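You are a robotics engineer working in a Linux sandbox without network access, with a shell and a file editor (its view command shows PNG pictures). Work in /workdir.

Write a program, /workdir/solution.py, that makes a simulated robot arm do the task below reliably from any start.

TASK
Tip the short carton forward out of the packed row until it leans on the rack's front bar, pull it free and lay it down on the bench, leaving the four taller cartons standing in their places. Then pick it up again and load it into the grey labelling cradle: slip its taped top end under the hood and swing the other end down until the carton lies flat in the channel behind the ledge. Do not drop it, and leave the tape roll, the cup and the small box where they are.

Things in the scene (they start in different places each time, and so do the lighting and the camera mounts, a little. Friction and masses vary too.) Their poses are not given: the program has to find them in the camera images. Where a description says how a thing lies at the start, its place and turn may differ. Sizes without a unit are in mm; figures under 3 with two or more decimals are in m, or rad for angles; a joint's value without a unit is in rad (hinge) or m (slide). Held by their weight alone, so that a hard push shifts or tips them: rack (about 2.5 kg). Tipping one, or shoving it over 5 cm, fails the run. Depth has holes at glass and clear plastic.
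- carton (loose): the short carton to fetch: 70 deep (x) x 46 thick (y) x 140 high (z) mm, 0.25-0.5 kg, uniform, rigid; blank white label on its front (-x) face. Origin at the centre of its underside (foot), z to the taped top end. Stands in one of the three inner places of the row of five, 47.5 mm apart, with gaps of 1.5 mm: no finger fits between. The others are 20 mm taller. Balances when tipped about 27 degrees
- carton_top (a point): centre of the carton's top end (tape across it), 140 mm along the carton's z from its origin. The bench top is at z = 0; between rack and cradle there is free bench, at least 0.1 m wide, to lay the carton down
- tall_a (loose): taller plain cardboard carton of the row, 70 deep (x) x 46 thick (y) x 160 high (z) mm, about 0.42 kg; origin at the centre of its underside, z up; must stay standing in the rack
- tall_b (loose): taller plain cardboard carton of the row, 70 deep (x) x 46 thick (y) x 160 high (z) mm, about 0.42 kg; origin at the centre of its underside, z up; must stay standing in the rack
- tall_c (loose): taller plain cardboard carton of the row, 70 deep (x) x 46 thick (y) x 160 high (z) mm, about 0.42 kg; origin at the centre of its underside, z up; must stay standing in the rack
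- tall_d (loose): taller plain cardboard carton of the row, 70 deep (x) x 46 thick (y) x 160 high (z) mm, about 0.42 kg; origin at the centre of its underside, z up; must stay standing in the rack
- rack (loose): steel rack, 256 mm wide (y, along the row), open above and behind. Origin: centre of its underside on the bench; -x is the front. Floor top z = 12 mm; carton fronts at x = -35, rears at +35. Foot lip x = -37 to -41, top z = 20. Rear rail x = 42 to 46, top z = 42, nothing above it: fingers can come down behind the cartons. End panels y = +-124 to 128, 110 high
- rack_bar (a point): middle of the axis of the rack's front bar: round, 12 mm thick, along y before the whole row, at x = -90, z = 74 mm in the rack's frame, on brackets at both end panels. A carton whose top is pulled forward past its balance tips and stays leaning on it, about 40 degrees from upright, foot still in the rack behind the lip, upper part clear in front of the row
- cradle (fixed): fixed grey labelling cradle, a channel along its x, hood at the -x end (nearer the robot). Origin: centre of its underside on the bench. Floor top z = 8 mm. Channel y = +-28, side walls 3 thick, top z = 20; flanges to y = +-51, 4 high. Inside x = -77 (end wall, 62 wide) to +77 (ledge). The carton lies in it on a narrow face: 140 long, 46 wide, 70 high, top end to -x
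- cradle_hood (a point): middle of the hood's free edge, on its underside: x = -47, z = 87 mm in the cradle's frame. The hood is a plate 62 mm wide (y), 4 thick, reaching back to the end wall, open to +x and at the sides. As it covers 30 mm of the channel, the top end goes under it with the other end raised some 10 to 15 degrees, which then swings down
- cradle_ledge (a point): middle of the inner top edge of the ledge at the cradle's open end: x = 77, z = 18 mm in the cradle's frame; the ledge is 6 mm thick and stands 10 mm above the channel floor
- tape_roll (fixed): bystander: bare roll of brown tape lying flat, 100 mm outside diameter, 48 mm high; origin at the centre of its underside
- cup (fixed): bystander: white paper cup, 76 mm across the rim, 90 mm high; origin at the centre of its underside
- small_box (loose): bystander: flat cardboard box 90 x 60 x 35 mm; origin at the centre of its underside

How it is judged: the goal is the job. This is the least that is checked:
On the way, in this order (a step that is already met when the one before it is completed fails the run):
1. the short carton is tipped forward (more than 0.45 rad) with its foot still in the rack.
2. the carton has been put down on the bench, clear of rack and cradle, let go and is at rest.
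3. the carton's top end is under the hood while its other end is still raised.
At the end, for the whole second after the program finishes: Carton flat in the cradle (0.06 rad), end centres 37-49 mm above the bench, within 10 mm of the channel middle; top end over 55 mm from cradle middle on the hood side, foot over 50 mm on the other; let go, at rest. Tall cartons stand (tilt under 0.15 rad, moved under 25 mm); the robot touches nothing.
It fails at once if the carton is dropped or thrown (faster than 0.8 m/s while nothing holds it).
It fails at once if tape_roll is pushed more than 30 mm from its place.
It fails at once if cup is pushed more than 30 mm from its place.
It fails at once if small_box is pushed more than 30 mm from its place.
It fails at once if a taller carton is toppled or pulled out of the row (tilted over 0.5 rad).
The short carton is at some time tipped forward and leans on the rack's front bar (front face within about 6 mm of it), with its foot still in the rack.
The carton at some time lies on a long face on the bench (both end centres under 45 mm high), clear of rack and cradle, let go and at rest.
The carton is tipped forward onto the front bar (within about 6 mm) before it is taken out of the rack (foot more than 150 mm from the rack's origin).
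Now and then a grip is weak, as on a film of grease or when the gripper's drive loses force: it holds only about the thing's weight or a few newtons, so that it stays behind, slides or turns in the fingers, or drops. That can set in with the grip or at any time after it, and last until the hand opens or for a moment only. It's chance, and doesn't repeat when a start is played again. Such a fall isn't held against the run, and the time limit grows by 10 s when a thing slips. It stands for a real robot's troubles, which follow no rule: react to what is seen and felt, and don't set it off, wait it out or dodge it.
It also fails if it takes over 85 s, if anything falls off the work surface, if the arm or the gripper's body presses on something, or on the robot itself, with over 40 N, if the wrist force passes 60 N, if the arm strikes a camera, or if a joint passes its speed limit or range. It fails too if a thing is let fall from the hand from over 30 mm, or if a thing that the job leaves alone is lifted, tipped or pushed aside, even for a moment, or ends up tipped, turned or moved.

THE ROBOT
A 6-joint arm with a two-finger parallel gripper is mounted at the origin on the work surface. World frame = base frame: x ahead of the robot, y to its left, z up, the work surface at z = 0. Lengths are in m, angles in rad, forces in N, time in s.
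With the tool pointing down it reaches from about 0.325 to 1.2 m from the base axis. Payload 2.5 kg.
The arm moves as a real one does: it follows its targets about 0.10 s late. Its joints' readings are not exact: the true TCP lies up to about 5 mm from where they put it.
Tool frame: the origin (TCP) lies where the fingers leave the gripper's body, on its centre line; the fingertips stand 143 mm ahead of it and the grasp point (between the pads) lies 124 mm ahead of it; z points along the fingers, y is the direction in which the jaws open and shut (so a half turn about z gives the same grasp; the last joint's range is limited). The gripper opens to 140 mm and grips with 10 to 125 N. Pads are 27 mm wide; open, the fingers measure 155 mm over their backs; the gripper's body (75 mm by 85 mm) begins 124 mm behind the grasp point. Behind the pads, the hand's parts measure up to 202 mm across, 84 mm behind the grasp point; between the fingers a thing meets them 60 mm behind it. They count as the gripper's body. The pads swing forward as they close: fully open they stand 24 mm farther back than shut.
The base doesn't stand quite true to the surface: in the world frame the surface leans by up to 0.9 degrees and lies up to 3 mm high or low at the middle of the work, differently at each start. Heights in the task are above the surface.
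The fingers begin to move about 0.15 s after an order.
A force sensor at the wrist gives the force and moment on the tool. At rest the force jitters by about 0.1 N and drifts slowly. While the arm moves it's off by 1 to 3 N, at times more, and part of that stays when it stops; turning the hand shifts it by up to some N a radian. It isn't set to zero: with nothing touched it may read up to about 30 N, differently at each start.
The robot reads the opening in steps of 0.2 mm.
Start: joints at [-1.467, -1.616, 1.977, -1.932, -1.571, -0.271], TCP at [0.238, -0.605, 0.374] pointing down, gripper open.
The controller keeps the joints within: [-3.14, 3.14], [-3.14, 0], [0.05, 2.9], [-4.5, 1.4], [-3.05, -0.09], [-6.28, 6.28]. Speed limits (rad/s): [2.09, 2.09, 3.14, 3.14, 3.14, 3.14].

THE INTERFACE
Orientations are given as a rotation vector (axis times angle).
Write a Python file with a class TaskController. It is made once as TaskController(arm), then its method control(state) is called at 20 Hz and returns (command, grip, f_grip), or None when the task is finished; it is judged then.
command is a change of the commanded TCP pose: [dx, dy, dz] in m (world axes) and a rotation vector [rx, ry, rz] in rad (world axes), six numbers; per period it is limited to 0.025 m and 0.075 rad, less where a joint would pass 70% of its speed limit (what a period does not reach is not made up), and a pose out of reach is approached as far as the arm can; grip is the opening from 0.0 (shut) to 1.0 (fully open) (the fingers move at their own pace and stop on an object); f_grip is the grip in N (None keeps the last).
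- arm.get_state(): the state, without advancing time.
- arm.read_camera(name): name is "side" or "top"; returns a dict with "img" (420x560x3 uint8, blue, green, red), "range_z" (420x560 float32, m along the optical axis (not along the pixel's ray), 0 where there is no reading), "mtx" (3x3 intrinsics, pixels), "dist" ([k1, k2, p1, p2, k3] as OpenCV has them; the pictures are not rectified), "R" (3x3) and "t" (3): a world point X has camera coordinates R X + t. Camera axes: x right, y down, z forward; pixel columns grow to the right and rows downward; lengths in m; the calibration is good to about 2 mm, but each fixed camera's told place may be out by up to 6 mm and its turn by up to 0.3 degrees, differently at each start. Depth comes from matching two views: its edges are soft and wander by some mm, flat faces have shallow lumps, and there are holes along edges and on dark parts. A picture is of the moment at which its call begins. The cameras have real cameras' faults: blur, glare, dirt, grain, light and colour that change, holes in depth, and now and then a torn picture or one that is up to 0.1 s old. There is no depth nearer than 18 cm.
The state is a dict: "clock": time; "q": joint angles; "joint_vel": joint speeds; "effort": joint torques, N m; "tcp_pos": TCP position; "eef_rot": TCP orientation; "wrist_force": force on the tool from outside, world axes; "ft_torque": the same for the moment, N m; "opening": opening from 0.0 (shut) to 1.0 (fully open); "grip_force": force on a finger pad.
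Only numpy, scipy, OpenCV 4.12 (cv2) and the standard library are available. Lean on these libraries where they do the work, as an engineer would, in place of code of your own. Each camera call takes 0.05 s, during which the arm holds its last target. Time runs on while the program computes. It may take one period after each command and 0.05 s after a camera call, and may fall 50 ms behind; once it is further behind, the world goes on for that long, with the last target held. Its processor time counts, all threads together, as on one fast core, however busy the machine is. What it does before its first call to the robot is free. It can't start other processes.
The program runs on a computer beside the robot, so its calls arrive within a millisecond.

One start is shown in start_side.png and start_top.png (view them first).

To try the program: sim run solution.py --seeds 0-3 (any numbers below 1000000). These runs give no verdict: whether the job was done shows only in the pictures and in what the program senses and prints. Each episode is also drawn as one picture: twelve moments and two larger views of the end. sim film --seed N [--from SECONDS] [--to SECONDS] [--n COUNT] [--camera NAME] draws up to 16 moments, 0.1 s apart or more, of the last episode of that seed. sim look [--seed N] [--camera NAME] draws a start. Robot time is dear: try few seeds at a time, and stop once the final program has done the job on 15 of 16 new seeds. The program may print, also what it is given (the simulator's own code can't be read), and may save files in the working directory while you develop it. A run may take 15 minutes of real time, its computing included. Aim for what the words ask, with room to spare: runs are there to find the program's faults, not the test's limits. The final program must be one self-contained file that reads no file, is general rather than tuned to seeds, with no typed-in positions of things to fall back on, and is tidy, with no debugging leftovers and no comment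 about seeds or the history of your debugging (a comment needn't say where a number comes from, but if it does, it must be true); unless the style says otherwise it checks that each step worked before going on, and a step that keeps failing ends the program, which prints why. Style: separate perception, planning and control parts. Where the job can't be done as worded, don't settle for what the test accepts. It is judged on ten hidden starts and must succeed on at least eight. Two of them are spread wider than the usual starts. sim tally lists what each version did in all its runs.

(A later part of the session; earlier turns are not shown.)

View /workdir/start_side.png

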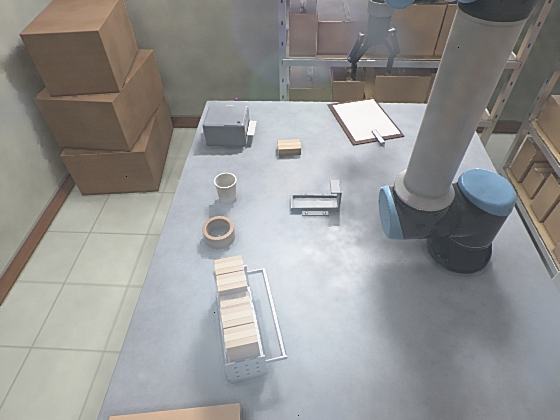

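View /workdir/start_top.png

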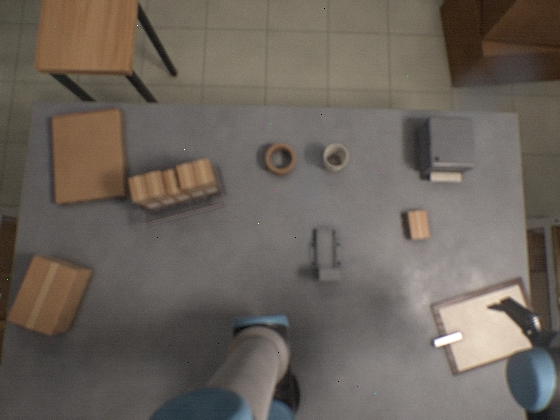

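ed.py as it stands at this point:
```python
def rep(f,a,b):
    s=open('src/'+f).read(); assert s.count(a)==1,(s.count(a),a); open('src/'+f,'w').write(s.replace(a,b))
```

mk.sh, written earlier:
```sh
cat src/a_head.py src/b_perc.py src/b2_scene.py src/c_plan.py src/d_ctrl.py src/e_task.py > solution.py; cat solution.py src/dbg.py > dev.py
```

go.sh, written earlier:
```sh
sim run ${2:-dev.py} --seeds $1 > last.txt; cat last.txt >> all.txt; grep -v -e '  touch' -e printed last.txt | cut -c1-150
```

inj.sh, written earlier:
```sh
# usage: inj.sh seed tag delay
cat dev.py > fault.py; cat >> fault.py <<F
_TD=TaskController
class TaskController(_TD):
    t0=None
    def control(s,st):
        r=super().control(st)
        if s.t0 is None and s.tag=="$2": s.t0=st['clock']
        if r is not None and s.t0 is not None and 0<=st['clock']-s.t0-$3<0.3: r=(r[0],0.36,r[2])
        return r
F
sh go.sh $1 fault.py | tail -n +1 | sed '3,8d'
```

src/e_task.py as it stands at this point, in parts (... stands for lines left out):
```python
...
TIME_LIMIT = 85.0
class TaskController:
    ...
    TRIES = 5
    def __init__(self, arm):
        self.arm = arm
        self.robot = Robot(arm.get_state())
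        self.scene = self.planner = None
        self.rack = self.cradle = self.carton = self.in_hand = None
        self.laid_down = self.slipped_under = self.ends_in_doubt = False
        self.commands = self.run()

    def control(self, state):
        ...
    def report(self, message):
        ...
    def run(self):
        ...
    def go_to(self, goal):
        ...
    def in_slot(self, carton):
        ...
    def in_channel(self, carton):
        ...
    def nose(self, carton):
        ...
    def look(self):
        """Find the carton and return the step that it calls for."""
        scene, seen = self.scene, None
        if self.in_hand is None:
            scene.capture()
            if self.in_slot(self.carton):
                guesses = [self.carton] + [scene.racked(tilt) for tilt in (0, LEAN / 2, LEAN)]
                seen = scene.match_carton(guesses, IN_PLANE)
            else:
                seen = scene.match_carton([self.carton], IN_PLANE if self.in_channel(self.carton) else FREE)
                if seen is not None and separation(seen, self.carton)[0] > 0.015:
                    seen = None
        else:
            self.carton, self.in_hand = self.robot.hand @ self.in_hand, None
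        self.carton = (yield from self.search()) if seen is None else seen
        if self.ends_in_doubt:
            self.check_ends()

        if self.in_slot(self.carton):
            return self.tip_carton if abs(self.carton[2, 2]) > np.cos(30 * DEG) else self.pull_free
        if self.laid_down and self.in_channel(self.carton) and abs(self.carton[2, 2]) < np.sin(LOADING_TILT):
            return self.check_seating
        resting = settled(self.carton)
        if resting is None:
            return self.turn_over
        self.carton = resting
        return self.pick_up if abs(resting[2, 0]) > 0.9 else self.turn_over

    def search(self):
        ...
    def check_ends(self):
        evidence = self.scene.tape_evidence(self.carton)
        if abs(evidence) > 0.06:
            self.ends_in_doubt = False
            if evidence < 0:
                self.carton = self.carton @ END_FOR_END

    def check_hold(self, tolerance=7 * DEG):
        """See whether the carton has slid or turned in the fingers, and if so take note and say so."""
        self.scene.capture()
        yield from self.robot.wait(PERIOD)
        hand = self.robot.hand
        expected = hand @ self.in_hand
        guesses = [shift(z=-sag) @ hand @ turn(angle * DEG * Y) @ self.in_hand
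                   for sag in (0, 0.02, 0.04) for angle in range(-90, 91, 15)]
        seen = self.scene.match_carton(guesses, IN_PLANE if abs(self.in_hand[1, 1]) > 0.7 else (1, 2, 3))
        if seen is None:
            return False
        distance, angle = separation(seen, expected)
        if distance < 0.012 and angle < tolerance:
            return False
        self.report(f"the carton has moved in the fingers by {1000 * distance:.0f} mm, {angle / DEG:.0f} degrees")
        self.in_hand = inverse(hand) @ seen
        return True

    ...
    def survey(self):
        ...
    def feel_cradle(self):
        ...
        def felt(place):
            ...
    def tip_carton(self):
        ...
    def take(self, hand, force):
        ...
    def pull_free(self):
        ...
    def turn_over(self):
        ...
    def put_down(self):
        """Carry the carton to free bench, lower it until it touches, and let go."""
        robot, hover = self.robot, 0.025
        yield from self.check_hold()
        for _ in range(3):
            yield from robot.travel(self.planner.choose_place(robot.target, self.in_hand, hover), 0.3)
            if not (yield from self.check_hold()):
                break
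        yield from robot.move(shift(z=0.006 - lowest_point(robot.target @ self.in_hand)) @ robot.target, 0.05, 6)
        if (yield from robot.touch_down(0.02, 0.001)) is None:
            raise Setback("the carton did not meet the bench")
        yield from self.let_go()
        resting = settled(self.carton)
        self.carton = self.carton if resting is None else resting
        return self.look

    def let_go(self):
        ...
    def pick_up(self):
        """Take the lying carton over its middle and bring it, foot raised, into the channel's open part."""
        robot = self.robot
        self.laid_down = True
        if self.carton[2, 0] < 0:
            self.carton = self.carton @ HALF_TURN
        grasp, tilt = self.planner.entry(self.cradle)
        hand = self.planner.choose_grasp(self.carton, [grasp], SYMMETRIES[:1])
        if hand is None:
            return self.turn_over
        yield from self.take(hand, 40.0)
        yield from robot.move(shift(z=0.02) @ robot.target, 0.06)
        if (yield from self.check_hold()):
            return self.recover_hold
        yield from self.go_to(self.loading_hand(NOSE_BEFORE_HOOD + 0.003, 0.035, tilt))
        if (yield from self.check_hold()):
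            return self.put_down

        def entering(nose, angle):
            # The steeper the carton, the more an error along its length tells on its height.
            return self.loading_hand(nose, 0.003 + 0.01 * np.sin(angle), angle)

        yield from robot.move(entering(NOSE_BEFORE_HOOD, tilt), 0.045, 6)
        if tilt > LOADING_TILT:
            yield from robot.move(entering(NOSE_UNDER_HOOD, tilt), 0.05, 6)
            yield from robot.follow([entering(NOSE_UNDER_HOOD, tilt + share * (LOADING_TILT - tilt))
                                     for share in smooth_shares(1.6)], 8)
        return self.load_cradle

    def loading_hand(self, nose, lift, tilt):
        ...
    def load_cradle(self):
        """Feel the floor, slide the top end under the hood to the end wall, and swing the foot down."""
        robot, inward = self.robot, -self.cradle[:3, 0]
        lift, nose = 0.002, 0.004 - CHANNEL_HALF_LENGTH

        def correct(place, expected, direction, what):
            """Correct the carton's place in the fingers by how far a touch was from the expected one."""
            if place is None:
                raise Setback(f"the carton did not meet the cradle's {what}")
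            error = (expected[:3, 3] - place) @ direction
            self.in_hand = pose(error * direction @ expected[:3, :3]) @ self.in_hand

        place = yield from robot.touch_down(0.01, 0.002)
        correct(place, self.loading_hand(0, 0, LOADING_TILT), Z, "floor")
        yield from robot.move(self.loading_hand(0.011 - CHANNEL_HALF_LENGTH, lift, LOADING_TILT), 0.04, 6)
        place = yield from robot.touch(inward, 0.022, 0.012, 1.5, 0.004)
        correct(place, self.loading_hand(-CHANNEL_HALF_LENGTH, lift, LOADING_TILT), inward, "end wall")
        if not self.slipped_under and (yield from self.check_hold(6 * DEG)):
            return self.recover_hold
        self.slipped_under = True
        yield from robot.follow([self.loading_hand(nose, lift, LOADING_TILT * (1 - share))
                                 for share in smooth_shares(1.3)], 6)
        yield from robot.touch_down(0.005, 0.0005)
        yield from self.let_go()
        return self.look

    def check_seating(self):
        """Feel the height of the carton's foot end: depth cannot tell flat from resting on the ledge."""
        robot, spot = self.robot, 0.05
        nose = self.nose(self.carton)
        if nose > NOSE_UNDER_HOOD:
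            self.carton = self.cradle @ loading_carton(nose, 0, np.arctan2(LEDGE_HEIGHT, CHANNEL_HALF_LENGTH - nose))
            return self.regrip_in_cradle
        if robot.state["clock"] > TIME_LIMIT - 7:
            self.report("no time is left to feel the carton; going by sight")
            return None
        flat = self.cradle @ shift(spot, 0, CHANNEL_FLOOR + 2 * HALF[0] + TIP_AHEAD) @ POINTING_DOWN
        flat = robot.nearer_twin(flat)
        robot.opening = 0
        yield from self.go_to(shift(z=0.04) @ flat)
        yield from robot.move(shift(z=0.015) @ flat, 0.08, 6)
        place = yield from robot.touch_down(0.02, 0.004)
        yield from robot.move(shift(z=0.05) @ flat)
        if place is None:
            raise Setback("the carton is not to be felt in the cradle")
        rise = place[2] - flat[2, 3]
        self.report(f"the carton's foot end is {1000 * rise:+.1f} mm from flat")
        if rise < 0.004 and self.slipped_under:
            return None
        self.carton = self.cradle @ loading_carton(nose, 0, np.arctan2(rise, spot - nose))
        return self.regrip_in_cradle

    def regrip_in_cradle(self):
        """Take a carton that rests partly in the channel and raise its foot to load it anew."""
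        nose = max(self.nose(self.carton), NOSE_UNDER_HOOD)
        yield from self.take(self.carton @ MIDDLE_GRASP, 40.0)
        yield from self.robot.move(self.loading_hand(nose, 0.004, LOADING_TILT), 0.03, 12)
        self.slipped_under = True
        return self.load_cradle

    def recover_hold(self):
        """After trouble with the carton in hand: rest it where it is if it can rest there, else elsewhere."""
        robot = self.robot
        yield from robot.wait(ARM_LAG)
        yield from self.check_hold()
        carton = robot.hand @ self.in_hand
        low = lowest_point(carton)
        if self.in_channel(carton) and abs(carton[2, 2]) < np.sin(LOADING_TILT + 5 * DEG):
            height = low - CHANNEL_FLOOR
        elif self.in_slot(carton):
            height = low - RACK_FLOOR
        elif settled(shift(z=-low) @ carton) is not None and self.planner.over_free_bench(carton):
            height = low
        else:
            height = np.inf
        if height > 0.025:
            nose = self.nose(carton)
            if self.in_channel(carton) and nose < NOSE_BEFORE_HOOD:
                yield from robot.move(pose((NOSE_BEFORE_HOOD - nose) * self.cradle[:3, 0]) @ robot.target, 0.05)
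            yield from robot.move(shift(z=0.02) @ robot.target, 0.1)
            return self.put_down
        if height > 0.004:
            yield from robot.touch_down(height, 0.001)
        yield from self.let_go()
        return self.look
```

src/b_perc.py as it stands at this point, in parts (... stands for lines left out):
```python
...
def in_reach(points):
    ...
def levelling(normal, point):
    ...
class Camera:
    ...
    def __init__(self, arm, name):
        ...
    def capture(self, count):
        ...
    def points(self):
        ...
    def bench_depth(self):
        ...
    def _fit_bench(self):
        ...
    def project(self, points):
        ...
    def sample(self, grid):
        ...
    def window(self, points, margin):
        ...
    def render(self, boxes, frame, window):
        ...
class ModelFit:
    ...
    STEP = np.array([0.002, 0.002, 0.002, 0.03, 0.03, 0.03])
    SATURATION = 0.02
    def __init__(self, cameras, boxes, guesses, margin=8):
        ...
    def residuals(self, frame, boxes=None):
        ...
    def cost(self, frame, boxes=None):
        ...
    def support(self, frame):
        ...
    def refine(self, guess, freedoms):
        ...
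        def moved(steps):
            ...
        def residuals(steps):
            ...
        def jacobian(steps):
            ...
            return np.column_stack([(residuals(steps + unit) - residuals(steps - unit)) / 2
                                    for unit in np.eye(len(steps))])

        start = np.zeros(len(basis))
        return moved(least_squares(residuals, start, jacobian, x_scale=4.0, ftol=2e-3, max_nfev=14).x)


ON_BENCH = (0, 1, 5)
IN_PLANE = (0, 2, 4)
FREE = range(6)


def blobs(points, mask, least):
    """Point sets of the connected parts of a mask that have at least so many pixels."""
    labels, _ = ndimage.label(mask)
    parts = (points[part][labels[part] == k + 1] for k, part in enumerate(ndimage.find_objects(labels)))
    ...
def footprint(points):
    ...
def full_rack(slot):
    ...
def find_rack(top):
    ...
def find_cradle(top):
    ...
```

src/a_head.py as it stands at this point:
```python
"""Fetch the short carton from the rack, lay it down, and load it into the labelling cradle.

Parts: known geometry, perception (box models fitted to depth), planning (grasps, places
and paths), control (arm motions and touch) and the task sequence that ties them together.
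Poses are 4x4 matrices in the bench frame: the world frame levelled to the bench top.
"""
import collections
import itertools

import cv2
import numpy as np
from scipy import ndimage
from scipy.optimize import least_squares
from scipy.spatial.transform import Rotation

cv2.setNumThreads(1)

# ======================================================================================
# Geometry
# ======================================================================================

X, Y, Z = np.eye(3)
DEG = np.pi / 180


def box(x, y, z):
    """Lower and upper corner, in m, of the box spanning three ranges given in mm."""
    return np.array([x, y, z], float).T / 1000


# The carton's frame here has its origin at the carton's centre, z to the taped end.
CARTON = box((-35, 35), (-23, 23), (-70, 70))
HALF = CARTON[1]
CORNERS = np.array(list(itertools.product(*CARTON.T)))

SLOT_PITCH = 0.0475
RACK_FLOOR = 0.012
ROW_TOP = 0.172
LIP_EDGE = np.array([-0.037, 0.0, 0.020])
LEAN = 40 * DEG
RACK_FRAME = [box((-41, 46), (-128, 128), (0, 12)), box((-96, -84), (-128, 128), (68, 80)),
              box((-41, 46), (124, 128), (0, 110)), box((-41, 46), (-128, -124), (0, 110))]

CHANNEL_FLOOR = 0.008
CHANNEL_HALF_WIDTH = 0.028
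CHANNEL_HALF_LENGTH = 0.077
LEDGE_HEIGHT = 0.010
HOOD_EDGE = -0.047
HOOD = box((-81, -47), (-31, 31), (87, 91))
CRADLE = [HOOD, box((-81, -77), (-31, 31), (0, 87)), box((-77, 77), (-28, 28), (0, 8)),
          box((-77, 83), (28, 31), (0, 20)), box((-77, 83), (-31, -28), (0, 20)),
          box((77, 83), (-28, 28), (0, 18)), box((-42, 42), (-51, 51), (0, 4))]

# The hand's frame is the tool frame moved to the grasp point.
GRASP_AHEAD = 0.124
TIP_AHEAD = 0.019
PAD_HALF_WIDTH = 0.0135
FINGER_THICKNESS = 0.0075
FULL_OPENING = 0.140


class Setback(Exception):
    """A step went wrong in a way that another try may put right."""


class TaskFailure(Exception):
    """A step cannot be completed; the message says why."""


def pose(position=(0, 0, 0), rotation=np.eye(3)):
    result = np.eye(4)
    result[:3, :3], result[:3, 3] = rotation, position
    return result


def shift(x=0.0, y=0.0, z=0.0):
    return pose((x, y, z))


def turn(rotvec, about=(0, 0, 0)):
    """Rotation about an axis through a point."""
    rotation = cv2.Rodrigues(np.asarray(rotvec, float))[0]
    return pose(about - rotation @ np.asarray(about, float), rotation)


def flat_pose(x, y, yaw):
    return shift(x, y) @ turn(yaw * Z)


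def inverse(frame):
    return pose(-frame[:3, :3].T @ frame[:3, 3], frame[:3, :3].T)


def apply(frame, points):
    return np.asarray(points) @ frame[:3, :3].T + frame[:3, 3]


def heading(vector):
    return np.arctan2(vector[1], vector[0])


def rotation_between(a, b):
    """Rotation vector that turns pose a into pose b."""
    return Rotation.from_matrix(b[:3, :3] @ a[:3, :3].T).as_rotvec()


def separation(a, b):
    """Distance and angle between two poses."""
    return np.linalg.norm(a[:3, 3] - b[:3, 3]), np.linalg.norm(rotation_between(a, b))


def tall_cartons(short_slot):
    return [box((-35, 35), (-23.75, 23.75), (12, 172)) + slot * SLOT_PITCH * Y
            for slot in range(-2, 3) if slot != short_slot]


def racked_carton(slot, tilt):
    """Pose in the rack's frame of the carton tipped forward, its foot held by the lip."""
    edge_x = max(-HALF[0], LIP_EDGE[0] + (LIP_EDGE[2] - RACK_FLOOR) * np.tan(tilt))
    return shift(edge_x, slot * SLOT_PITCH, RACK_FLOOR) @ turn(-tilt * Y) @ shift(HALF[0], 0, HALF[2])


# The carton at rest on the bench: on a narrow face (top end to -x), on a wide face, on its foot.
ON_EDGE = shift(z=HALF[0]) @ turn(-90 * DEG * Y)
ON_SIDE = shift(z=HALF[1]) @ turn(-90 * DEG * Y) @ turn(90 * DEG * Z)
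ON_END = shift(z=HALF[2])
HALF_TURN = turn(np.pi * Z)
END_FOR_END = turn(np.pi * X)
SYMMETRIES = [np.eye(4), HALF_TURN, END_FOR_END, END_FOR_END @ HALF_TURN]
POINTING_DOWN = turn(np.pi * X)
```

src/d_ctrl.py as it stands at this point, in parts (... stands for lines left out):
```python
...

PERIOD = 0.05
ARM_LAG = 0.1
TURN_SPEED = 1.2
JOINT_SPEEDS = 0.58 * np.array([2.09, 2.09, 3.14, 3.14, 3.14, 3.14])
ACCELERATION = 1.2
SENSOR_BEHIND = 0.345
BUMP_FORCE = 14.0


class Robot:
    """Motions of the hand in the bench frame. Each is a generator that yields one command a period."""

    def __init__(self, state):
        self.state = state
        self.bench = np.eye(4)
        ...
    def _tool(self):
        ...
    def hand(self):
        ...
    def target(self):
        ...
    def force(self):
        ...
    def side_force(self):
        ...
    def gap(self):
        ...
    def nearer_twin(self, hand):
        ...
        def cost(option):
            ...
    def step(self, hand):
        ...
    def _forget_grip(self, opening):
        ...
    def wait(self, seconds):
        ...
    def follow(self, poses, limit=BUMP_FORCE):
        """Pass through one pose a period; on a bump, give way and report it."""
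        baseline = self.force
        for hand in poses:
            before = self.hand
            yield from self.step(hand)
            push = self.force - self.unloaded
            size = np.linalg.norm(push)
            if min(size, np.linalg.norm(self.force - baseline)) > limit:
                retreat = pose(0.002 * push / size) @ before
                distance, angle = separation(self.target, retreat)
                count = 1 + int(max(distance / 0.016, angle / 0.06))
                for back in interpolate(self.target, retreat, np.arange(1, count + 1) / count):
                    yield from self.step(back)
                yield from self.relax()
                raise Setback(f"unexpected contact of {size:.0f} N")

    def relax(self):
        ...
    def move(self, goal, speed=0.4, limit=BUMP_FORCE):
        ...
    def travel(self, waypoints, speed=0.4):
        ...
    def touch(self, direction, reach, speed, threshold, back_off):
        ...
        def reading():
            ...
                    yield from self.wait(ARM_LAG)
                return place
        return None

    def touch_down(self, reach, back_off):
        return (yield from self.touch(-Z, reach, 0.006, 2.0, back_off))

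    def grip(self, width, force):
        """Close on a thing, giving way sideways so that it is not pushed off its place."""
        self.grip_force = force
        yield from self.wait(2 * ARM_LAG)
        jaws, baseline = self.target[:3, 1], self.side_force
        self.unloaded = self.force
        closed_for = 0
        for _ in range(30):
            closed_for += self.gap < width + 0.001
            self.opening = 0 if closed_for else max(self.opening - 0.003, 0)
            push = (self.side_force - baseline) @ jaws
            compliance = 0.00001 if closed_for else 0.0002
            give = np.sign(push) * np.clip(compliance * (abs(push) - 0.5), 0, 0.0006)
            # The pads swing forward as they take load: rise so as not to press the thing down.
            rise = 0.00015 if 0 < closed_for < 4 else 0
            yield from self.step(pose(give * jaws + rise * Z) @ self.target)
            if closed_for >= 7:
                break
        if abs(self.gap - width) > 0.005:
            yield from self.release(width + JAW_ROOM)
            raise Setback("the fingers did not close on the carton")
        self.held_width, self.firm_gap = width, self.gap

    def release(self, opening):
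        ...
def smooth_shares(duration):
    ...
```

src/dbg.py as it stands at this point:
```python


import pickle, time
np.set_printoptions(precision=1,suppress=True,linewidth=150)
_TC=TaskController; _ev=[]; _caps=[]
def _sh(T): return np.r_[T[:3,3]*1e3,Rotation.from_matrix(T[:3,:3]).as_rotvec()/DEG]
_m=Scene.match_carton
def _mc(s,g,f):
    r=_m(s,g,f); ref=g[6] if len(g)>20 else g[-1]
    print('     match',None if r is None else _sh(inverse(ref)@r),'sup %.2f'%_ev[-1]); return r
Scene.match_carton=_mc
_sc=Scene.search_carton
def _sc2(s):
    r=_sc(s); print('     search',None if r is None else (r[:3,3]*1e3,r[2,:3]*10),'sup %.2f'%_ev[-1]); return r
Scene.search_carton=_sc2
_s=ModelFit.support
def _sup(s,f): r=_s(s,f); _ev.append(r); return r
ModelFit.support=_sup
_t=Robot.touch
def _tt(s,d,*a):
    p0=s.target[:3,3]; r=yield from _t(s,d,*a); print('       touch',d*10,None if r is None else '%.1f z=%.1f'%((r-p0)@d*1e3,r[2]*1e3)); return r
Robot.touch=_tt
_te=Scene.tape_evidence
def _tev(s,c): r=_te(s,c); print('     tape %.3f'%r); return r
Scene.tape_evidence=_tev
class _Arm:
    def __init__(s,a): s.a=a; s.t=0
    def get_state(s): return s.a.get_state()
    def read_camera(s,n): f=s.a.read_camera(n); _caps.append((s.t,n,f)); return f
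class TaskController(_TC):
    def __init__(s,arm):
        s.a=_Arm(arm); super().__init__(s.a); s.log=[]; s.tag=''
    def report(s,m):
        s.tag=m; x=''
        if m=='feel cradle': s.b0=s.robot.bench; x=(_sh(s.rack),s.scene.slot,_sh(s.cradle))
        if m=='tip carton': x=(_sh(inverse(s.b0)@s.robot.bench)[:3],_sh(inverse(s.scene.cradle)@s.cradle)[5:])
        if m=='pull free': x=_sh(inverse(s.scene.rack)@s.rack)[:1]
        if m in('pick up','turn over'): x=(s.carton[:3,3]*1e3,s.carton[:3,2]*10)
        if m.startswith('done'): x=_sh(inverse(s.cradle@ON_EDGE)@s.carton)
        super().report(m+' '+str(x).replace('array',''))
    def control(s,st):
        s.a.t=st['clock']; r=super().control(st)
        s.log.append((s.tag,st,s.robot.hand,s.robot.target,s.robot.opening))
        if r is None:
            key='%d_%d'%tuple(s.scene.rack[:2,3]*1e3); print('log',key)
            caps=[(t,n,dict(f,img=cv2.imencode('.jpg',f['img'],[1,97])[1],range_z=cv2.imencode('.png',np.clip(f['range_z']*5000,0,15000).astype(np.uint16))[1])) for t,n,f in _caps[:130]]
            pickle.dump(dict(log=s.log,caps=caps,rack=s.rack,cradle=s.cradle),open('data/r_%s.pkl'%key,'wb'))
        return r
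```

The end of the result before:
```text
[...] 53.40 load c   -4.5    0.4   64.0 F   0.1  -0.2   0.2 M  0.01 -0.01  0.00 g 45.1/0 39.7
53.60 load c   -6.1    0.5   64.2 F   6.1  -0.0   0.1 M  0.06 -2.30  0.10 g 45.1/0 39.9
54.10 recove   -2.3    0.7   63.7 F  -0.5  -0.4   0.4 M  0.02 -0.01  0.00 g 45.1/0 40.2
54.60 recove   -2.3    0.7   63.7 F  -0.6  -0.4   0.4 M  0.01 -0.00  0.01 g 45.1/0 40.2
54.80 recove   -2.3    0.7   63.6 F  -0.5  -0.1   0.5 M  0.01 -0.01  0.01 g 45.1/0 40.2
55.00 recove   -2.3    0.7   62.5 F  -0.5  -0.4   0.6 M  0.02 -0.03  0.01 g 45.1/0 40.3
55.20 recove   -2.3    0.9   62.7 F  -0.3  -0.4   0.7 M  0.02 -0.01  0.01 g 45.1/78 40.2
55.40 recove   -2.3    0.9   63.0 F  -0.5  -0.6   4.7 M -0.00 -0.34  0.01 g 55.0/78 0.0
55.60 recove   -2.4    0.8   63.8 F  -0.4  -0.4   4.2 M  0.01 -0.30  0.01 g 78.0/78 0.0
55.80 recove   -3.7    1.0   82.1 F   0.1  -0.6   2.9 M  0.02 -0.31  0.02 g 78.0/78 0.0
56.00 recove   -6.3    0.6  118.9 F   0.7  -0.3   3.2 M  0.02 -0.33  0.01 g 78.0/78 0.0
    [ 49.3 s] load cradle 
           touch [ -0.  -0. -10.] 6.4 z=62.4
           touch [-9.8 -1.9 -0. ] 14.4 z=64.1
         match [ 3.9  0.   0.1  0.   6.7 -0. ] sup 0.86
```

```bash
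cd /workdir; python3 - <<'E'
from ed import rep
f='e_task.py'
rep(f,"self.laid_down = self.slipped_under = ","self.laid_down = ")
rep(f,'''        if not self.slipped_under and (yield from self.check_hold(6 * DEG)):
            return self.recover_hold
        self.slipped_under = True
''','''        yield from robot.wait(ARM_LAG)
''')
rep(f,"        self.slipped_under = True\n","")
rep(f," and self.slipped_under:",":")
rep(f,'''Z, "floor")
''','''Z, "floor")
        seen = yield from self.see_held_carton()
        foot = -HALF[2] * Z
        if seen is not None and apply(seen, foot)[2] < apply(robot.hand @ self.in_hand, foot)[2] - 0.014:
            raise Setback("the carton's foot has sunk in the fingers")
''')
s=open('src/'+f).read(); a=s.index("    def check_hold"); b=s.index('        self.report(f"the carton has moved')
s=s[:a]+'''    def see_held_carton(self):
        """The held carton's pose as seen, however it has slid or turned between the pads; None if hidden."""
        self.scene.capture()
        yield from self.robot.wait(PERIOD)
        hand = self.robot.hand
        guesses = [shift(z=-sag) @ hand @ turn(angle * DEG * Y) @ self.in_hand
                   for sag in (0, 0.02, 0.04) for angle in range(-90, 91, 15)]
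        return self.scene.match_carton(guesses, IN_PLANE if abs(self.in_hand[1, 1]) > 0.7 else ACROSS_PLANE)

    def check_hold(self):
        """Whether the carton has moved in the fingers; if so, its new place there is noted."""
        seen = yield from self.see_held_carton()
        if seen is None:
            return False
        hand = self.robot.hand
        distance, angle = separation(seen, hand @ self.in_hand)
        if distance < 0.012 and angle < 7 * DEG:
            return False
'''+s[b:]
open('src/'+f,'w').write(s)
rep('b_perc.py',"ON_BENCH = (0, 1, 5)\nIN_PLANE = (0, 2, 4)\n","# Freedoms of a fit: within the model's xy, xz or yz plane, or all six.\nON_BENCH = (0, 1, 5)\nIN_PLANE = (0, 2, 4)\nACROSS_PLANE = (1, 2, 3)\n")
rep(f,'''            yield from robot.touch_down(height, 0.001)
''','''            yield from robot.touch_down(height, 0.001)
        if self.in_channel(carton):
            yield from self.lower_foot()
''')
open('src/'+f,'a').write('''
    def lower_foot(self):
        """Swing the held carton down about its low edge until it is flat or its foot is borne."""
        robot = self.robot
        carton = robot.target @ self.in_hand
        corners = apply(carton, CORNERS)
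        pivot, tilt = corners[np.argmin(corners[:, 2])], -np.arcsin(carton[2, 2])
        if tilt > 2 * DEG:
            with contextlib.suppress(Bump):
                yield from robot.follow([turn(share * tilt * self.cradle[:3, 1], pivot) @ robot.target
                                         for share in smooth_shares(tilt / (8 * DEG))], 5)
''')
rep('a_head.py',"import itertools","import contextlib\nimport itertools")
rep('a_head.py',"class TaskFailure",'class Bump(Setback):\n    """A motion met a force and was stopped."""\n\n\nclass TaskFailure')
rep('d_ctrl.py','Setback(f"unexpected','Bump(f"unexpected')
rep(f,"        if self.ends_in_doubt:\n","        if self.ends_in_doubt and not self.in_channel(self.carton):\n")
E
sh mk.sh; sh inj.sh 20 "load cradle" 2.6 | tail -n +8;  sh inj.sh 21 "pick up" 6.8 | tail -n +8
```

```text
    [ 30.0 s] pick up (([ 532.5, -126.4,   35. ]), ([-8.6, -5. ,  0. ]))
         match [ 2.8  0.   1.  -0.   1.2  0. ] sup 0.87
         match [ 0.6 -0.  -2.5 -0.   0.4  0. ] sup 0.87
    [ 37.7 s] load cradle 
         match [ 0.   0.  -1.6 -0.   0.4  0. ] sup 0.86
    [ 40.6 s] setback: the grip has weakened or shifted 
    [ 40.6 s] recover hold 
         match [-7.6  0.  -4.4 -0.  18.8  0. ] sup 0.85
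    [ 41.0 s] the carton has moved in the fingers by 9 mm, 19 degrees 
    [ 42.1 s] look 
         match [ -5.9   0.   -0.9  -0.  -10.9  -0. ] sup 0.91
    [ 42.1 s] check seating 
    [ 42.1 s] regrip in cradle 
    [ 46.1 s] load cradle 
         match [ 0.6 -0.   0.1 -0.   3.8  0. ] sup 0.87
    [ 52.6 s] look 
         match [-3.1  0.   0.4 -0.   0.5  0. ] sup 0.93
    [ 52.6 s] check seating 
    [ 57.5 s] the carton's foot end is +0.3 mm from flat 
    [ 57.5 s] done: the carton lies in the cradle [ 5.   0.4  3.6  0.   0.5 -0. ]
    log 673_142
seed 20 drawn, picture: /workdir/pics/film_37_20.png
1 run
    [ 29.2 s] pick up (([425.8, 132.3,  35. ]), ([-7.1,  7.1, -0. ]))
         match [-0.8  0.  -0.5 -0.   0.   0. ] sup 0.85
    [ 36.3 s] setback: the grip has weakened or shifted 
    [ 36.3 s] recover hold 
    [ 36.8 s] setback: the carton slipped out of the fingers 
    [ 36.8 s] look 
         search (array([ 534.5, -117.6,   49.7]), array([10. ,  0.4,  0.8])) sup 0.94
    [ 38.8 s] check seating 
    [ 38.8 s] regrip in cradle 
    [ 43.5 s] load cradle 
         match [-0.1  0.  -0.2  0.  -0.5 -0. ] sup 0.90
    [ 51.0 s] look 
         match [ 0.4 -0.  -0.1 -0.  -0.1  0. ] sup 0.92
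    [ 51.0 s] check seating 
    [ 55.9 s] the carton's foot end is +0.3 mm from flat 
    [ 55.9 s] done: the carton lies in the cradle [ 8.4  0.2  3.3  0.  -0.  -0. ]
    log 653_154
seed 21 drawn, picture: /workdir/pics/film_38_21.png
1 run
```

```bash
cd /workdir; sim run solution.py --seeds 100-107 > f1.txt; grep -E "^seed.*(ran|stopped)|peaks|setback|moved|giving|flat|done|Error|no time" f1.txt
cat > ends.py <<'E'
import cv2,numpy as np,sys,re
ps=re.findall(r'picture: (\S+)',open(sys.argv[1]).read()); ims=[]
for p in ps:
    im=cv2.imread(p)[675:]; ims.append(cv2.resize(np.hstack([im[110:330,130:460],im[140:450,780:1020][:220]]),None,fx=1.5,fy=1.5))
cv2.imwrite('z.png',np.vstack([np.hstack(ims[i:i+2]) for i in range(0,len(ims),2)]))
E
python3 ends.py f1.txt
```

View /workdir/z.png

```text
seed 100: ran (57.43 s, 0.18 s of it while the program computed)
  peaks (forces smoothed over 0.04 s; joint_speed as a share of its limit): {'wrist_N': 13.61, 'joint_speed': 0.61}
    [ 56.1 s] the carton's foot end is +0.3 mm from flat
    [ 56.1 s] done: the carton lies in the cradle
seed 101: ran (55.73 s, 0.18 s of it while the program computed)
  peaks (forces smoothed over 0.04 s; joint_speed as a share of its limit): {'wrist_N': 15.05, 'joint_speed': 0.67}
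    [ 54.4 s] the carton's foot end is +0.3 mm from flat
    [ 54.4 s] done: the carton lies in the cradle
seed 102: ran (53.65 s, 0.2 s of it while the program computed)
  peaks (forces smoothed over 0.04 s; joint_speed as a share of its limit): {'wrist_N': 21.81, 'joint_speed': 0.61}
    [ 52.4 s] the carton's foot end is +0.3 mm from flat
    [ 52.4 s] done: the carton lies in the cradle
seed 103: ran (54.25 s, 0.2 s of it while the program computed)
  peaks (forces smoothed over 0.04 s; joint_speed as a share of its limit): {'wrist_N': 16.85, 'joint_speed': 0.6}
    [ 53.0 s] the carton's foot end is +0.3 mm from flat
    [ 53.0 s] done: the carton lies in the cradle
seed 104: ran (57.44 s, 0.19 s of it while the program computed)
  peaks (forces smoothed over 0.04 s; joint_speed as a share of its limit): {'wrist_N': 11.21, 'joint_speed': 0.6}
    [ 56.1 s] the carton's foot end is +0.3 mm from flat
    [ 56.1 s] done: the carton lies in the cradle
seed 105: ran (65.88 s, 0.17 s of it while the program computed)
  peaks (forces smoothed over 0.04 s; joint_speed as a share of its limit): {'wrist_N': 19.8, 'joint_speed': 0.6}
    [ 35.5 s] the carton has moved in the fingers by 6 mm, 12 degrees
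    [ 38.5 s] setback: unexpected contact of 26 N
    [ 64.6 s] the carton's foot end is +0.3 mm from flat
    [ 64.6 s] done: the carton lies in the cradle
seed 106: ran (52.0 s, 0.15 s of it while the program computed)
  peaks (forces smoothed over 0.04 s; joint_speed as a share of its limit): {'wrist_N': 17.12, 'joint_speed': 0.54}
    [ 50.7 s] the carton's foot end is +0.3 mm from flat
    [ 50.7 s] done: the carton lies in the cradle
seed 107: ran (54.01 s, 0.16 s of it while the program computed)
  peaks (forces smoothed over 0.04 s; joint_speed as a share of its limit): {'wrist_N': 19.99, 'joint_speed': 0.62}
    [ 52.7 s] the carton's foot end is +0.3 mm from flat
    [ 52.7 s] done: the carton lies in the cradle
```

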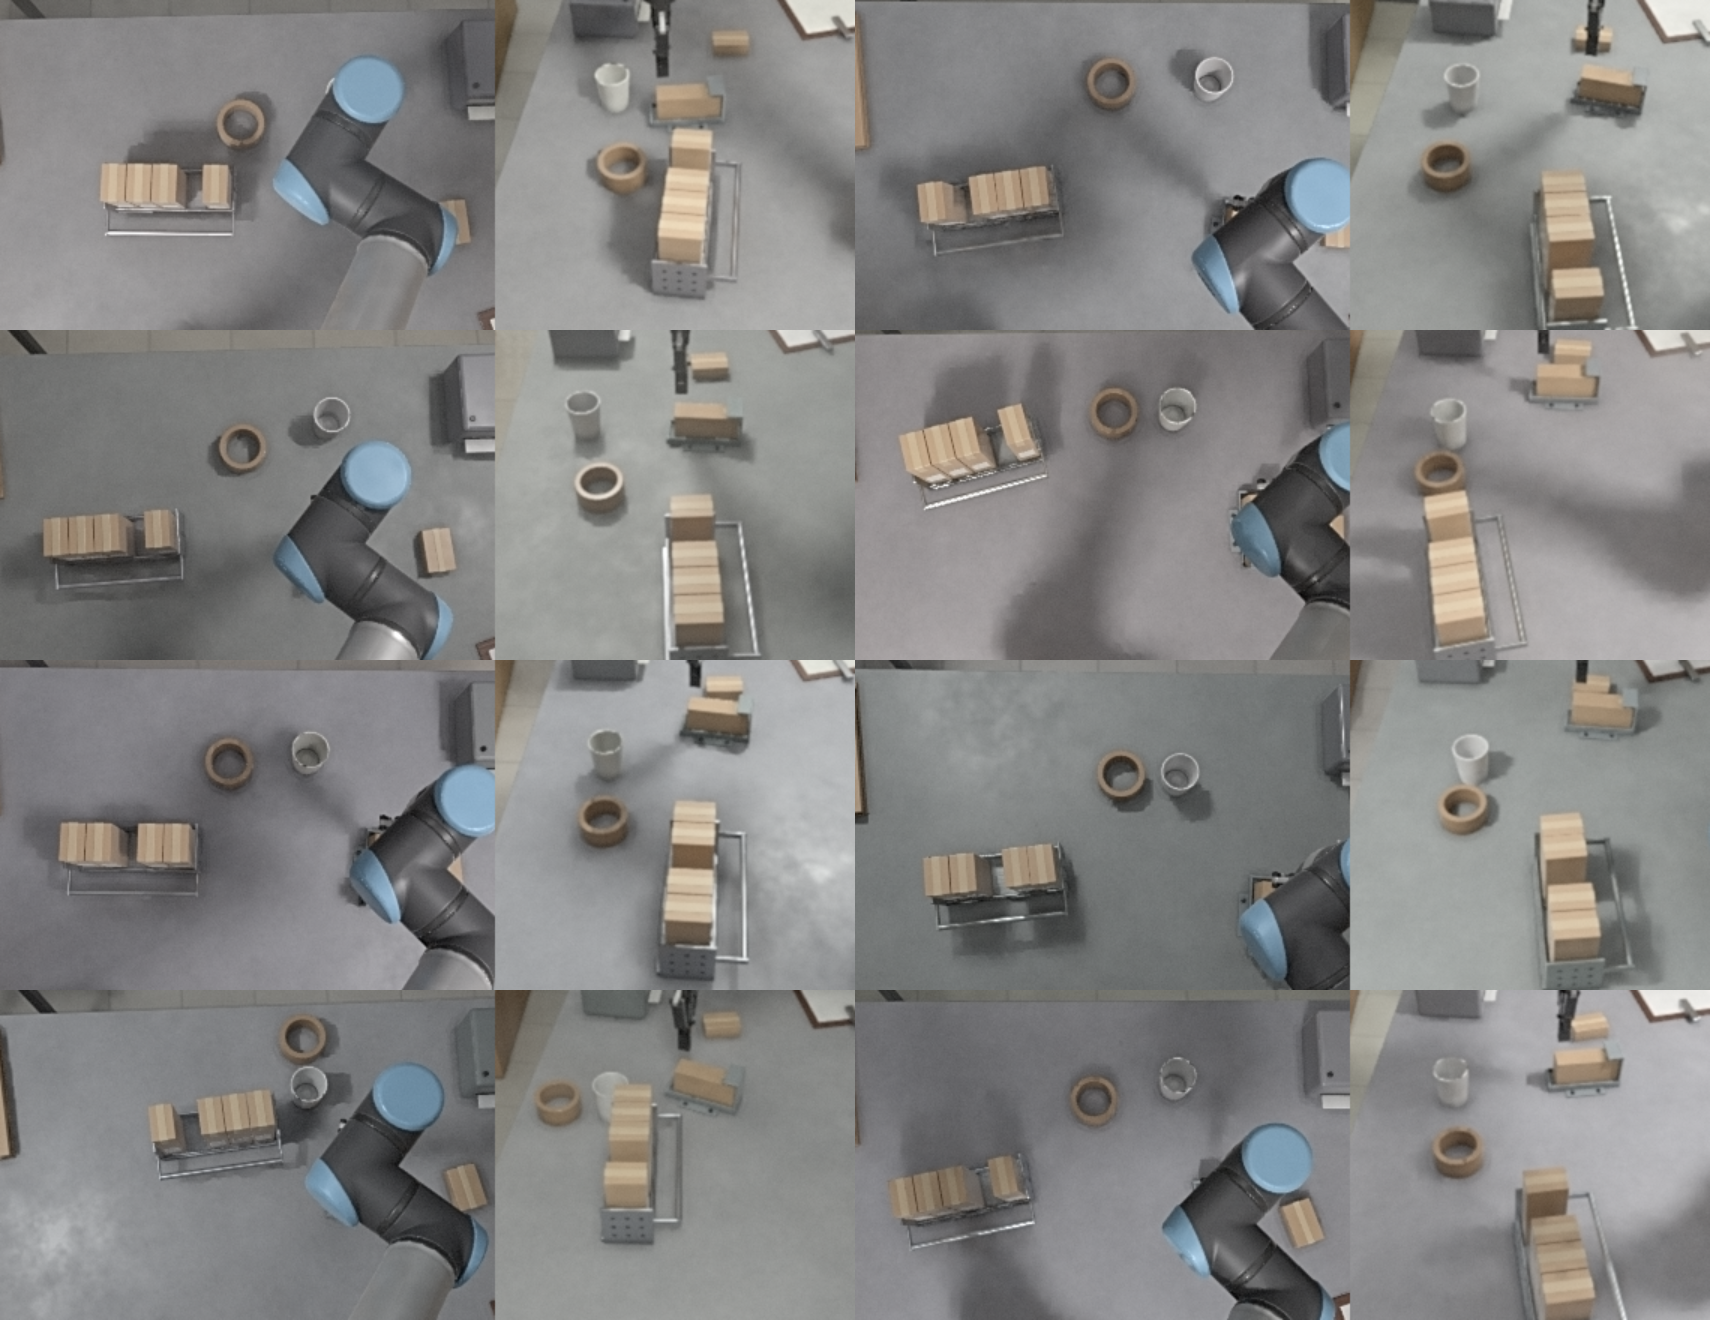

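```bash
cd /workdir; sed -n '/^seed 105: ran/,/^seed 106: ran/p' f1.txt; sim film --seed 105 --from 33.5 --to 41 --n 12 --camera side | tee p.txt; cp $(grep -o '/workdir.*png' p.txt) z.png; sim tally | tail -4
```

View /workdir/z.png

```text
seed 105: ran (65.88 s, 0.17 s of it while the program computed)
  peaks (forces smoothed over 0.04 s; joint_speed as a share of its limit): {'wrist_N': 19.8, 'joint_speed': 0.6}
  printed:
    [  0.0 s] survey
    [  0.8 s] feel cradle
    [ 10.3 s] tip carton
    [ 17.6 s] look
    [ 17.6 s] pull free
    [ 22.7 s] put down
    [ 30.6 s] look
    [ 30.6 s] pick up
    [ 35.5 s] the carton has moved in the fingers by 6 mm, 12 degrees
    [ 35.5 s] recover hold
    [ 36.3 s] put down
    [ 38.5 s] setback: unexpected contact of 26 N
    [ 38.5 s] recover hold
    [ 41.0 s] look
    [ 43.3 s] pick up
    [ 52.1 s] load cradle
    [ 59.7 s] look
    [ 59.7 s] check seating
    [ 64.6 s] the carton's foot end is +0.3 mm from flat
    [ 64.6 s] done: the carton lies in the cradle
seed 106: ran (52.0 s, 0.15 s of it while the program computed)
picture: /workdir/pics/part_1_105.png
version 16, fault.py: 1 runs, on seeds 20; peak wrist force 20 N, highest fall 21 mm, largest shift of a thing to be left alone 2 mm
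version 17, fault.py: 1 runs, on seeds 20; peak wrist force 12 N, highest fall 10 mm, largest shift of a thing to be left alone 2 mm
version 18, fault.py: 1 runs, on seeds 21; peak wrist force 17 N, highest fall 83 mm, largest shift of a thing to be left alone 0 mm
version 19, solution.py as it stands: 8 runs, on seeds 100-107; peak wrist force 22 N, highest fall 21 mm, largest shift of a thing to be left alone 3 mm
```

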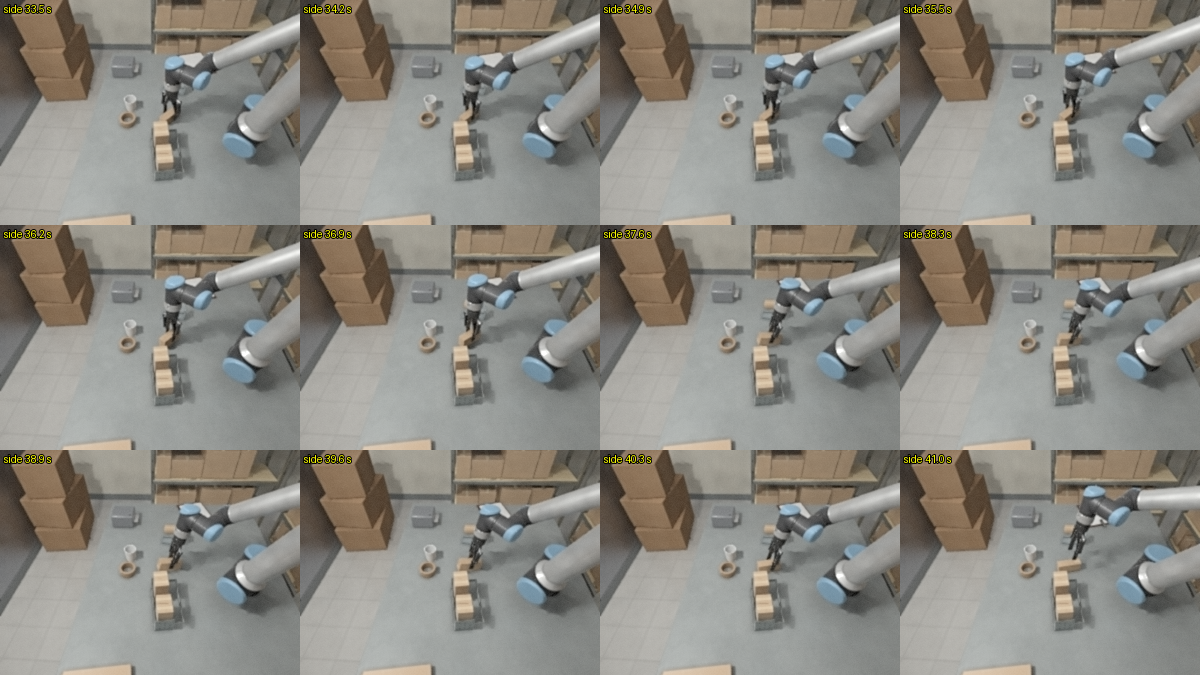

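```bash
cd /workdir; sim tally | cut -c1-160; python3 - <<'E'
from ed import rep
rep('d_ctrl.py','''    def grip(self''','''    def set_down(self, reach):
        """Lower a thing in a light grip, so that it turns flat between the pads. Says whether it is borne."""
        self.grip_force, self.firm_gap = LIGHT_GRIP, None
        return (yield from self.touch(-Z, reach, 0.008, 7.5, 0.0005)) is not None

    def grip(self''')
rep('d_ctrl.py',"BUMP_FORCE = 14.0\n","BUMP_FORCE = 14.0\nLIGHT_GRIP = 10.0\n")
rep('d_ctrl.py',"self.opening = 0 if closed_for else max(self.opening - 0.003, 0)","closing = 0.004 if self.opening > width + 0.012 else 0.0013\n            self.opening = 0 if closed_for else max(self.opening - closing, 0)")
rep('d_ctrl.py',"else 0.0002\n","else 0.0006\n"); rep('d_ctrl.py',"abs(push) - 0.5","abs(push) - 0.25"); rep('d_ctrl.py',"range(30)","range(36)")
rep('e_task.py','''        if (yield from robot.touch_down(0.02, 0.001)) is None:
''','''        if not (yield from robot.set_down(0.022)):
''')
rep('e_task.py','''        yield from robot.wait(ARM_LAG)
        yield from self.check_hold()
''','''        robot.grip_force = max(robot.grip_force, 30.0)
        yield from robot.wait(ARM_LAG)
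        yield from self.check_hold()
''')
rep('e_task.py','''        elif settled(shift(z=-low) @ carton) is not None and self.planner.over_free_bench(carton):
            height = low
''','''        elif low < 0.025 and np.abs(carton[2, :3]).max() > np.cos(15 * DEG) and self.planner.over_free_bench(carton):
            yield from robot.set_down(carton[2, 3] - HALF[np.argmax(np.abs(carton[2, :3]))] + 0.008)
            yield from self.let_go()
            return self.look
''')
rep('dbg.py',"'sup %.2f'%_ev[-1]); return r\nScene.match","'sup %.2f'%_ev[-1],_gain(s,ref,r)); return r\ndef _gain(s,e,r):\n    if r is None: return ''\n    f=ModelFit(s.cameras,[CARTON],[e,r]); b=f.cost(r); return 'gain %.1f of %.0f'%(f.cost(e)-b,f.cost(r,[])-b)\nScene.match")
E
sh mk.sh; sh go.sh 105,20,104; grep touch last.txt | head -8
```

```text
versions 1-7: 22 runs
version 8, dev.py: 6 runs, on seeds 8,11-15; peak wrist force 20 N, highest fall 1 mm, largest shift of a thing to be left alone 2 mm
version 9, fault.py: 1 runs, on seeds 16; peak wrist force 16 N, highest fall 25 mm, largest shift of a thing to be left alone 0 mm
version 10, fault.py: 1 runs, on seeds 17; peak wrist force 16 N, highest fall 97 mm, largest shift of a thing to be left alone 1 mm
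version 11, fault.py: 1 runs, on seeds 18; peak wrist force 26 N, highest fall 10 mm, largest shift of a thing to be left alone 0 mm
version 12, fault.py: 1 runs, on seeds 17; peak wrist force 16 N, highest fall 82 mm, largest shift of a thing to be left alone 1 mm
version 13, fault.py: 1 runs, on seeds 18; peak wrist force 14 N, highest fall 6 mm, largest shift of a thing to be left alone 0 mm
version 14, fault.py: 1 runs, on seeds 19; peak wrist force 19 N, highest fall 0 mm, largest shift of a thing to be left alone 0 mm
version 15, fault.py: 1 runs, on seeds 17; peak wrist force 11 N, highest fall 85 mm, largest shift of a thing to be left alone 1 mm
version 16, fault.py: 1 runs, on seeds 20; peak wrist force 20 N, highest fall 21 mm, largest shift of a thing to be left alone 2 mm
version 17, fault.py: 1 runs, on seeds 20; peak wrist force 12 N, highest fall 10 mm, largest shift of a thing to be left alone 2 mm
version 18, fault.py: 1 runs, on seeds 21; peak wrist force 17 N, highest fall 83 mm, largest shift of a thing to be left alone 0 mm
version 19, solution.py as it stands: 8 runs, on seeds 100-107; peak wrist force 22 N, highest fall 21 mm, largest shift of a thing to be left alone 3 mm
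seed 105: ran (75.25 s, 0.85 s of it while the program computed)
  peaks (forces smoothed over 0.04 s; joint_speed as a share of its limit): {'wrist_N': 13.37, 'joint_speed': 0.59}
    [  0.0 s] survey 
    [  0.8 s] feel cradle (([491.6, 191.8,   0. ,   0. ,   0. ,   7.2]), 0, ([ 415. , -344. ,    0. ,    0. ,    0. ,    3.3]))
    [ 10.3 s] tip carton (([ 1.7, -9.7,  6.3]), ([-6.2]))
    [ 17.6 s] look 
         match [ 1.9  0.  -1.1 -0.  -2.2 -0. ] sup 0.88 gain 1.9 of 246
    [ 17.6 s] pull free [-1.1]
    [ 22.8 s] put down 
         match [ 2.6 -0.   1.1 -0.   2.1  0. ] sup 0.79 gain 12.9 of 391
         match [ 2.3  0.   1.8  0.   0.9 -0. ] sup 0.86 gain 6.2 of 353
    [ 30.6 s] look 
         match [-1.5 -4.1  0.5  1.3 -0.8 -1.2] sup 0.93 gain 36.4 of 325
    [ 30.6 s] pick up (([ 441.9, -101.5,   35. ]), ([-6.9, -7.2,  0. ]))
         match [6.3 0.  1.6 0.  8.4 0. ] sup 0.77 gain 14.1 of 158
    [ 35.6 s] the carton has moved in the fingers by 6 mm, 8 degrees 
    [ 35.6 s] recover hold 
         match [ 0.3  0.   0.2 -0.   0.1 -0. ] sup 0.79 gain 0.0 of 164
    [ 40.1 s] look 
         match [-6.9 -2.4 -1.5  0.9 -6.6 -0.9] sup 0.90 gain 18.7 of 175
    [ 40.1 s] pick up (([ 441.6, -102.9,   35. ]), ([-6.8, -7.3,  0. ]))
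         match [-5.8  0.   2.3 -0.  22.7  0. ] sup 0.76 gain 38.5 of 143
    [ 44.4 s] the carton has moved in the fingers by 6 mm, 23 degrees 
    [ 44.4 s] recover hold 
         match [-1.   0.  -0.6 -0.  -2.  -0. ] sup 0.79 gain 0.9 of 156
    [ 45.1 s] put down 
         match [-3.3  0.  -3.   0.  -3.5 -0. ] sup 0.76 gain 5.3 of 171
    [ 46.3 s] setback: unexpected contact of 15 N 
    [ 46.3 s] recover hold 
         match [-5.4  0.  -4.6  0.  -2.4 -0. ] sup 0.80 gain 13.4 of 245
    [ 49.1 s] look 
         match [-22.8  -2.6 -12.1   2.3 -10.7  -4.8] sup 0.94 gain 153.9 of 278
         search (array([ 446.7, -100.4,   33.7]), array([10. ,  0.4,  0.1])) sup 0.94
         tape 0.302
    [ 51.4 s] pick up (([ 446.7, -100.4,   35. ]), ([-7.6, -6.5, -0. ]))
         match [ 3.3  0.   0.5  0.   3.3 -0. ] sup 0.80 gain 4.7 of 174
         match [ 3.7  0.  -7.8 -0.   3.9 -0. ] sup 0.81 gain 30.0 of 290
    [ 60.4 s] load cradle 
         match [ 1.4  0.  -7.9  0.   3.1 -0. ] sup 0.82 gain 19.4 of 276
    [ 68.3 s] look 
         match [-1.4  0.   0.3 -0.   0.3 -0. ] sup 0.90 gain 3.5 of 219
    [ 68.3 s] check seating 
    [ 73.3 s] the carton's foot end is +0.3 mm from flat 
    [ 73.3 s] done: the carton lies in the cradle [ 7.1  0.3  3.4 -0.   0.3 -0. ]
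    log 491_191
seed 20: ran (52.33 s, 0.53 s of it while the program computed)
  peaks (forces smoothed over 0.04 s; joint_speed as a share of its limit): {'wrist_N': 11.88, 'joint_speed': 0.64}
    [  0.0 s] survey 
    [  0.8 s] feel cradle (([674. , 142. ,   0. ,   0. ,   0. ,   7.8]), -1, ([ 470.4, -386.7,    0. ,    0. ,    0. ,   11.2]))
    [ 11.1 s] tip carton (([-0.6, -1.1,  3. ]), ([0.]))
    [ 18.0 s] look 
         match [-0.6  0.  -1.9  0.  -1.1  0. ] sup 0.95 gain 3.3 of 185
    [ 18.0 s] pull free [2.9]
    [ 23.2 s] put down 
         match [-0.3  0.  -0.1 -0.   1.4 -0. ] sup 0.89 gain 1.6 of 293
         match [2.2 0.  2.2 0.  0.5 0. ] sup 0.90 gain 11.4 of 407
    [ 30.0 s] look 
         match [-2.  -1.7  0.5  0.7 -0.2  1.7] sup 0.95 gain 9.3 of 371
    [ 30.0 s] pick up (([ 532.9, -125.7,   35. ]), ([-8.6, -5.1,  0. ]))
         match [ 0.8  0.   0.7 -0.   1.1 -0. ] sup 0.88 gain 0.8 of 203
         match [ 0.4 -0.  -1.4  0.  -0.8 -0. ] sup 0.88 gain 4.8 of 289
    [ 37.9 s] load cradle 
         match [-0.7  0.  -1.9  0.  -0.5  0. ] sup 0.85 gain 4.6 of 279
    [ 45.8 s] look 
         match [-3.4 -0.   1.3 -0.   1.6 -0. ] sup 0.93 gain 8.9 of 231
    [ 45.8 s] check seating 
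    [ 50.7 s] the carton's foot end is +0.3 mm from flat 
    [ 50.7 s] done: the carton lies in the cradle [ 4.7  0.5  4.5  0.   1.6 -0. ]
    log 673_142
seed 104: ran (57.81 s, 0.51 s of it while the program computed)
  peaks (forces smoothed over 0.04 s; joint_speed as a share of its limit): {'wrist_N': 12.92, 'joint_speed': 0.6}
    [  0.0 s] survey 
    [  0.8 s] feel cradle (([537.4, 189.1,   0. ,   0. ,   0. ,   0.1]), 0, ([ 501. , -312.2,    0. ,    0. ,    0. ,   -6.9]))
    [ 13.9 s] tip carton (([ 8.1, -1.2,  1.8]), ([0.1]))
    [ 20.9 s] look 
         match [-0.5  0.  -1.8  0.  -0.3  0. ] sup 0.94 gain 2.1 of 276
    [ 20.9 s] pull free [-0.]
    [ 26.1 s] put down 
         match [ 1.3  0.  -1.3 -0.   1.5  0. ] sup 0.89 gain 9.6 of 474
         match [ 3.7  0.  -1.1 -0.   0.4  0. ] sup 0.91 gain 15.3 of 385
    [ 34.0 s] look 
         match [-1.6 -0.6 -1.3 -0.3  1.1 -1.1] sup 0.94 gain 5.8 of 310
    [ 34.0 s] pick up (([436.9, -85.5,  35. ]), ([-7.1, -7. , -0. ]))
         match [ 1.2  0.   0.3  0.   0.8 -0. ] sup 0.81 gain 0.3 of 174
         match [ 0.6  0.  -1.1 -0.  -0.7 -0. ] sup 0.90 gain 1.1 of 260
    [ 43.6 s] load cradle 
         match [-1.   0.  -2.1  0.  -0.7 -0. ] sup 0.90 gain 4.0 of 249
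    [ 51.3 s] look 
         match [-1.7  0.   0.5 -0.  -1.2  0. ] sup 0.93 gain 1.3 of 176
    [ 51.3 s] check seating 
    [ 56.2 s] the carton's foot end is +0.3 mm from flat 
    [ 56.2 s] done: the carton lies in the cradle [ 6.5  0.2  3.7 -0.  -1.2 -0. ]
    log 537_189
seed 20 drawn, picture: /workdir/pics/film_49_20.png
seed 104 drawn, picture: /workdir/pics/film_49_104.png
seed 105 drawn, picture: /workdir/pics/film_49_105.png
3 run
           touch [ -0.  -0. -10.] 5.7 z=33.3
           touch [10.   0.6  0. ] 22.2 z=37.3
           touch [-0.6 10.   0. ] 2.5 z=37.3
           touch [-0.6 10.   0. ] 14.0 z=37.3
           touch [-9.9 -1.3 -0. ] 17.1 z=155.0
           touch [ -0.  -0. -10.] 6.6 z=37.4
           touch [ -0.  -0. -10.] 20.2 z=42.2
           touch [ -0.  -0. -10.] 7.3 z=72.2
```

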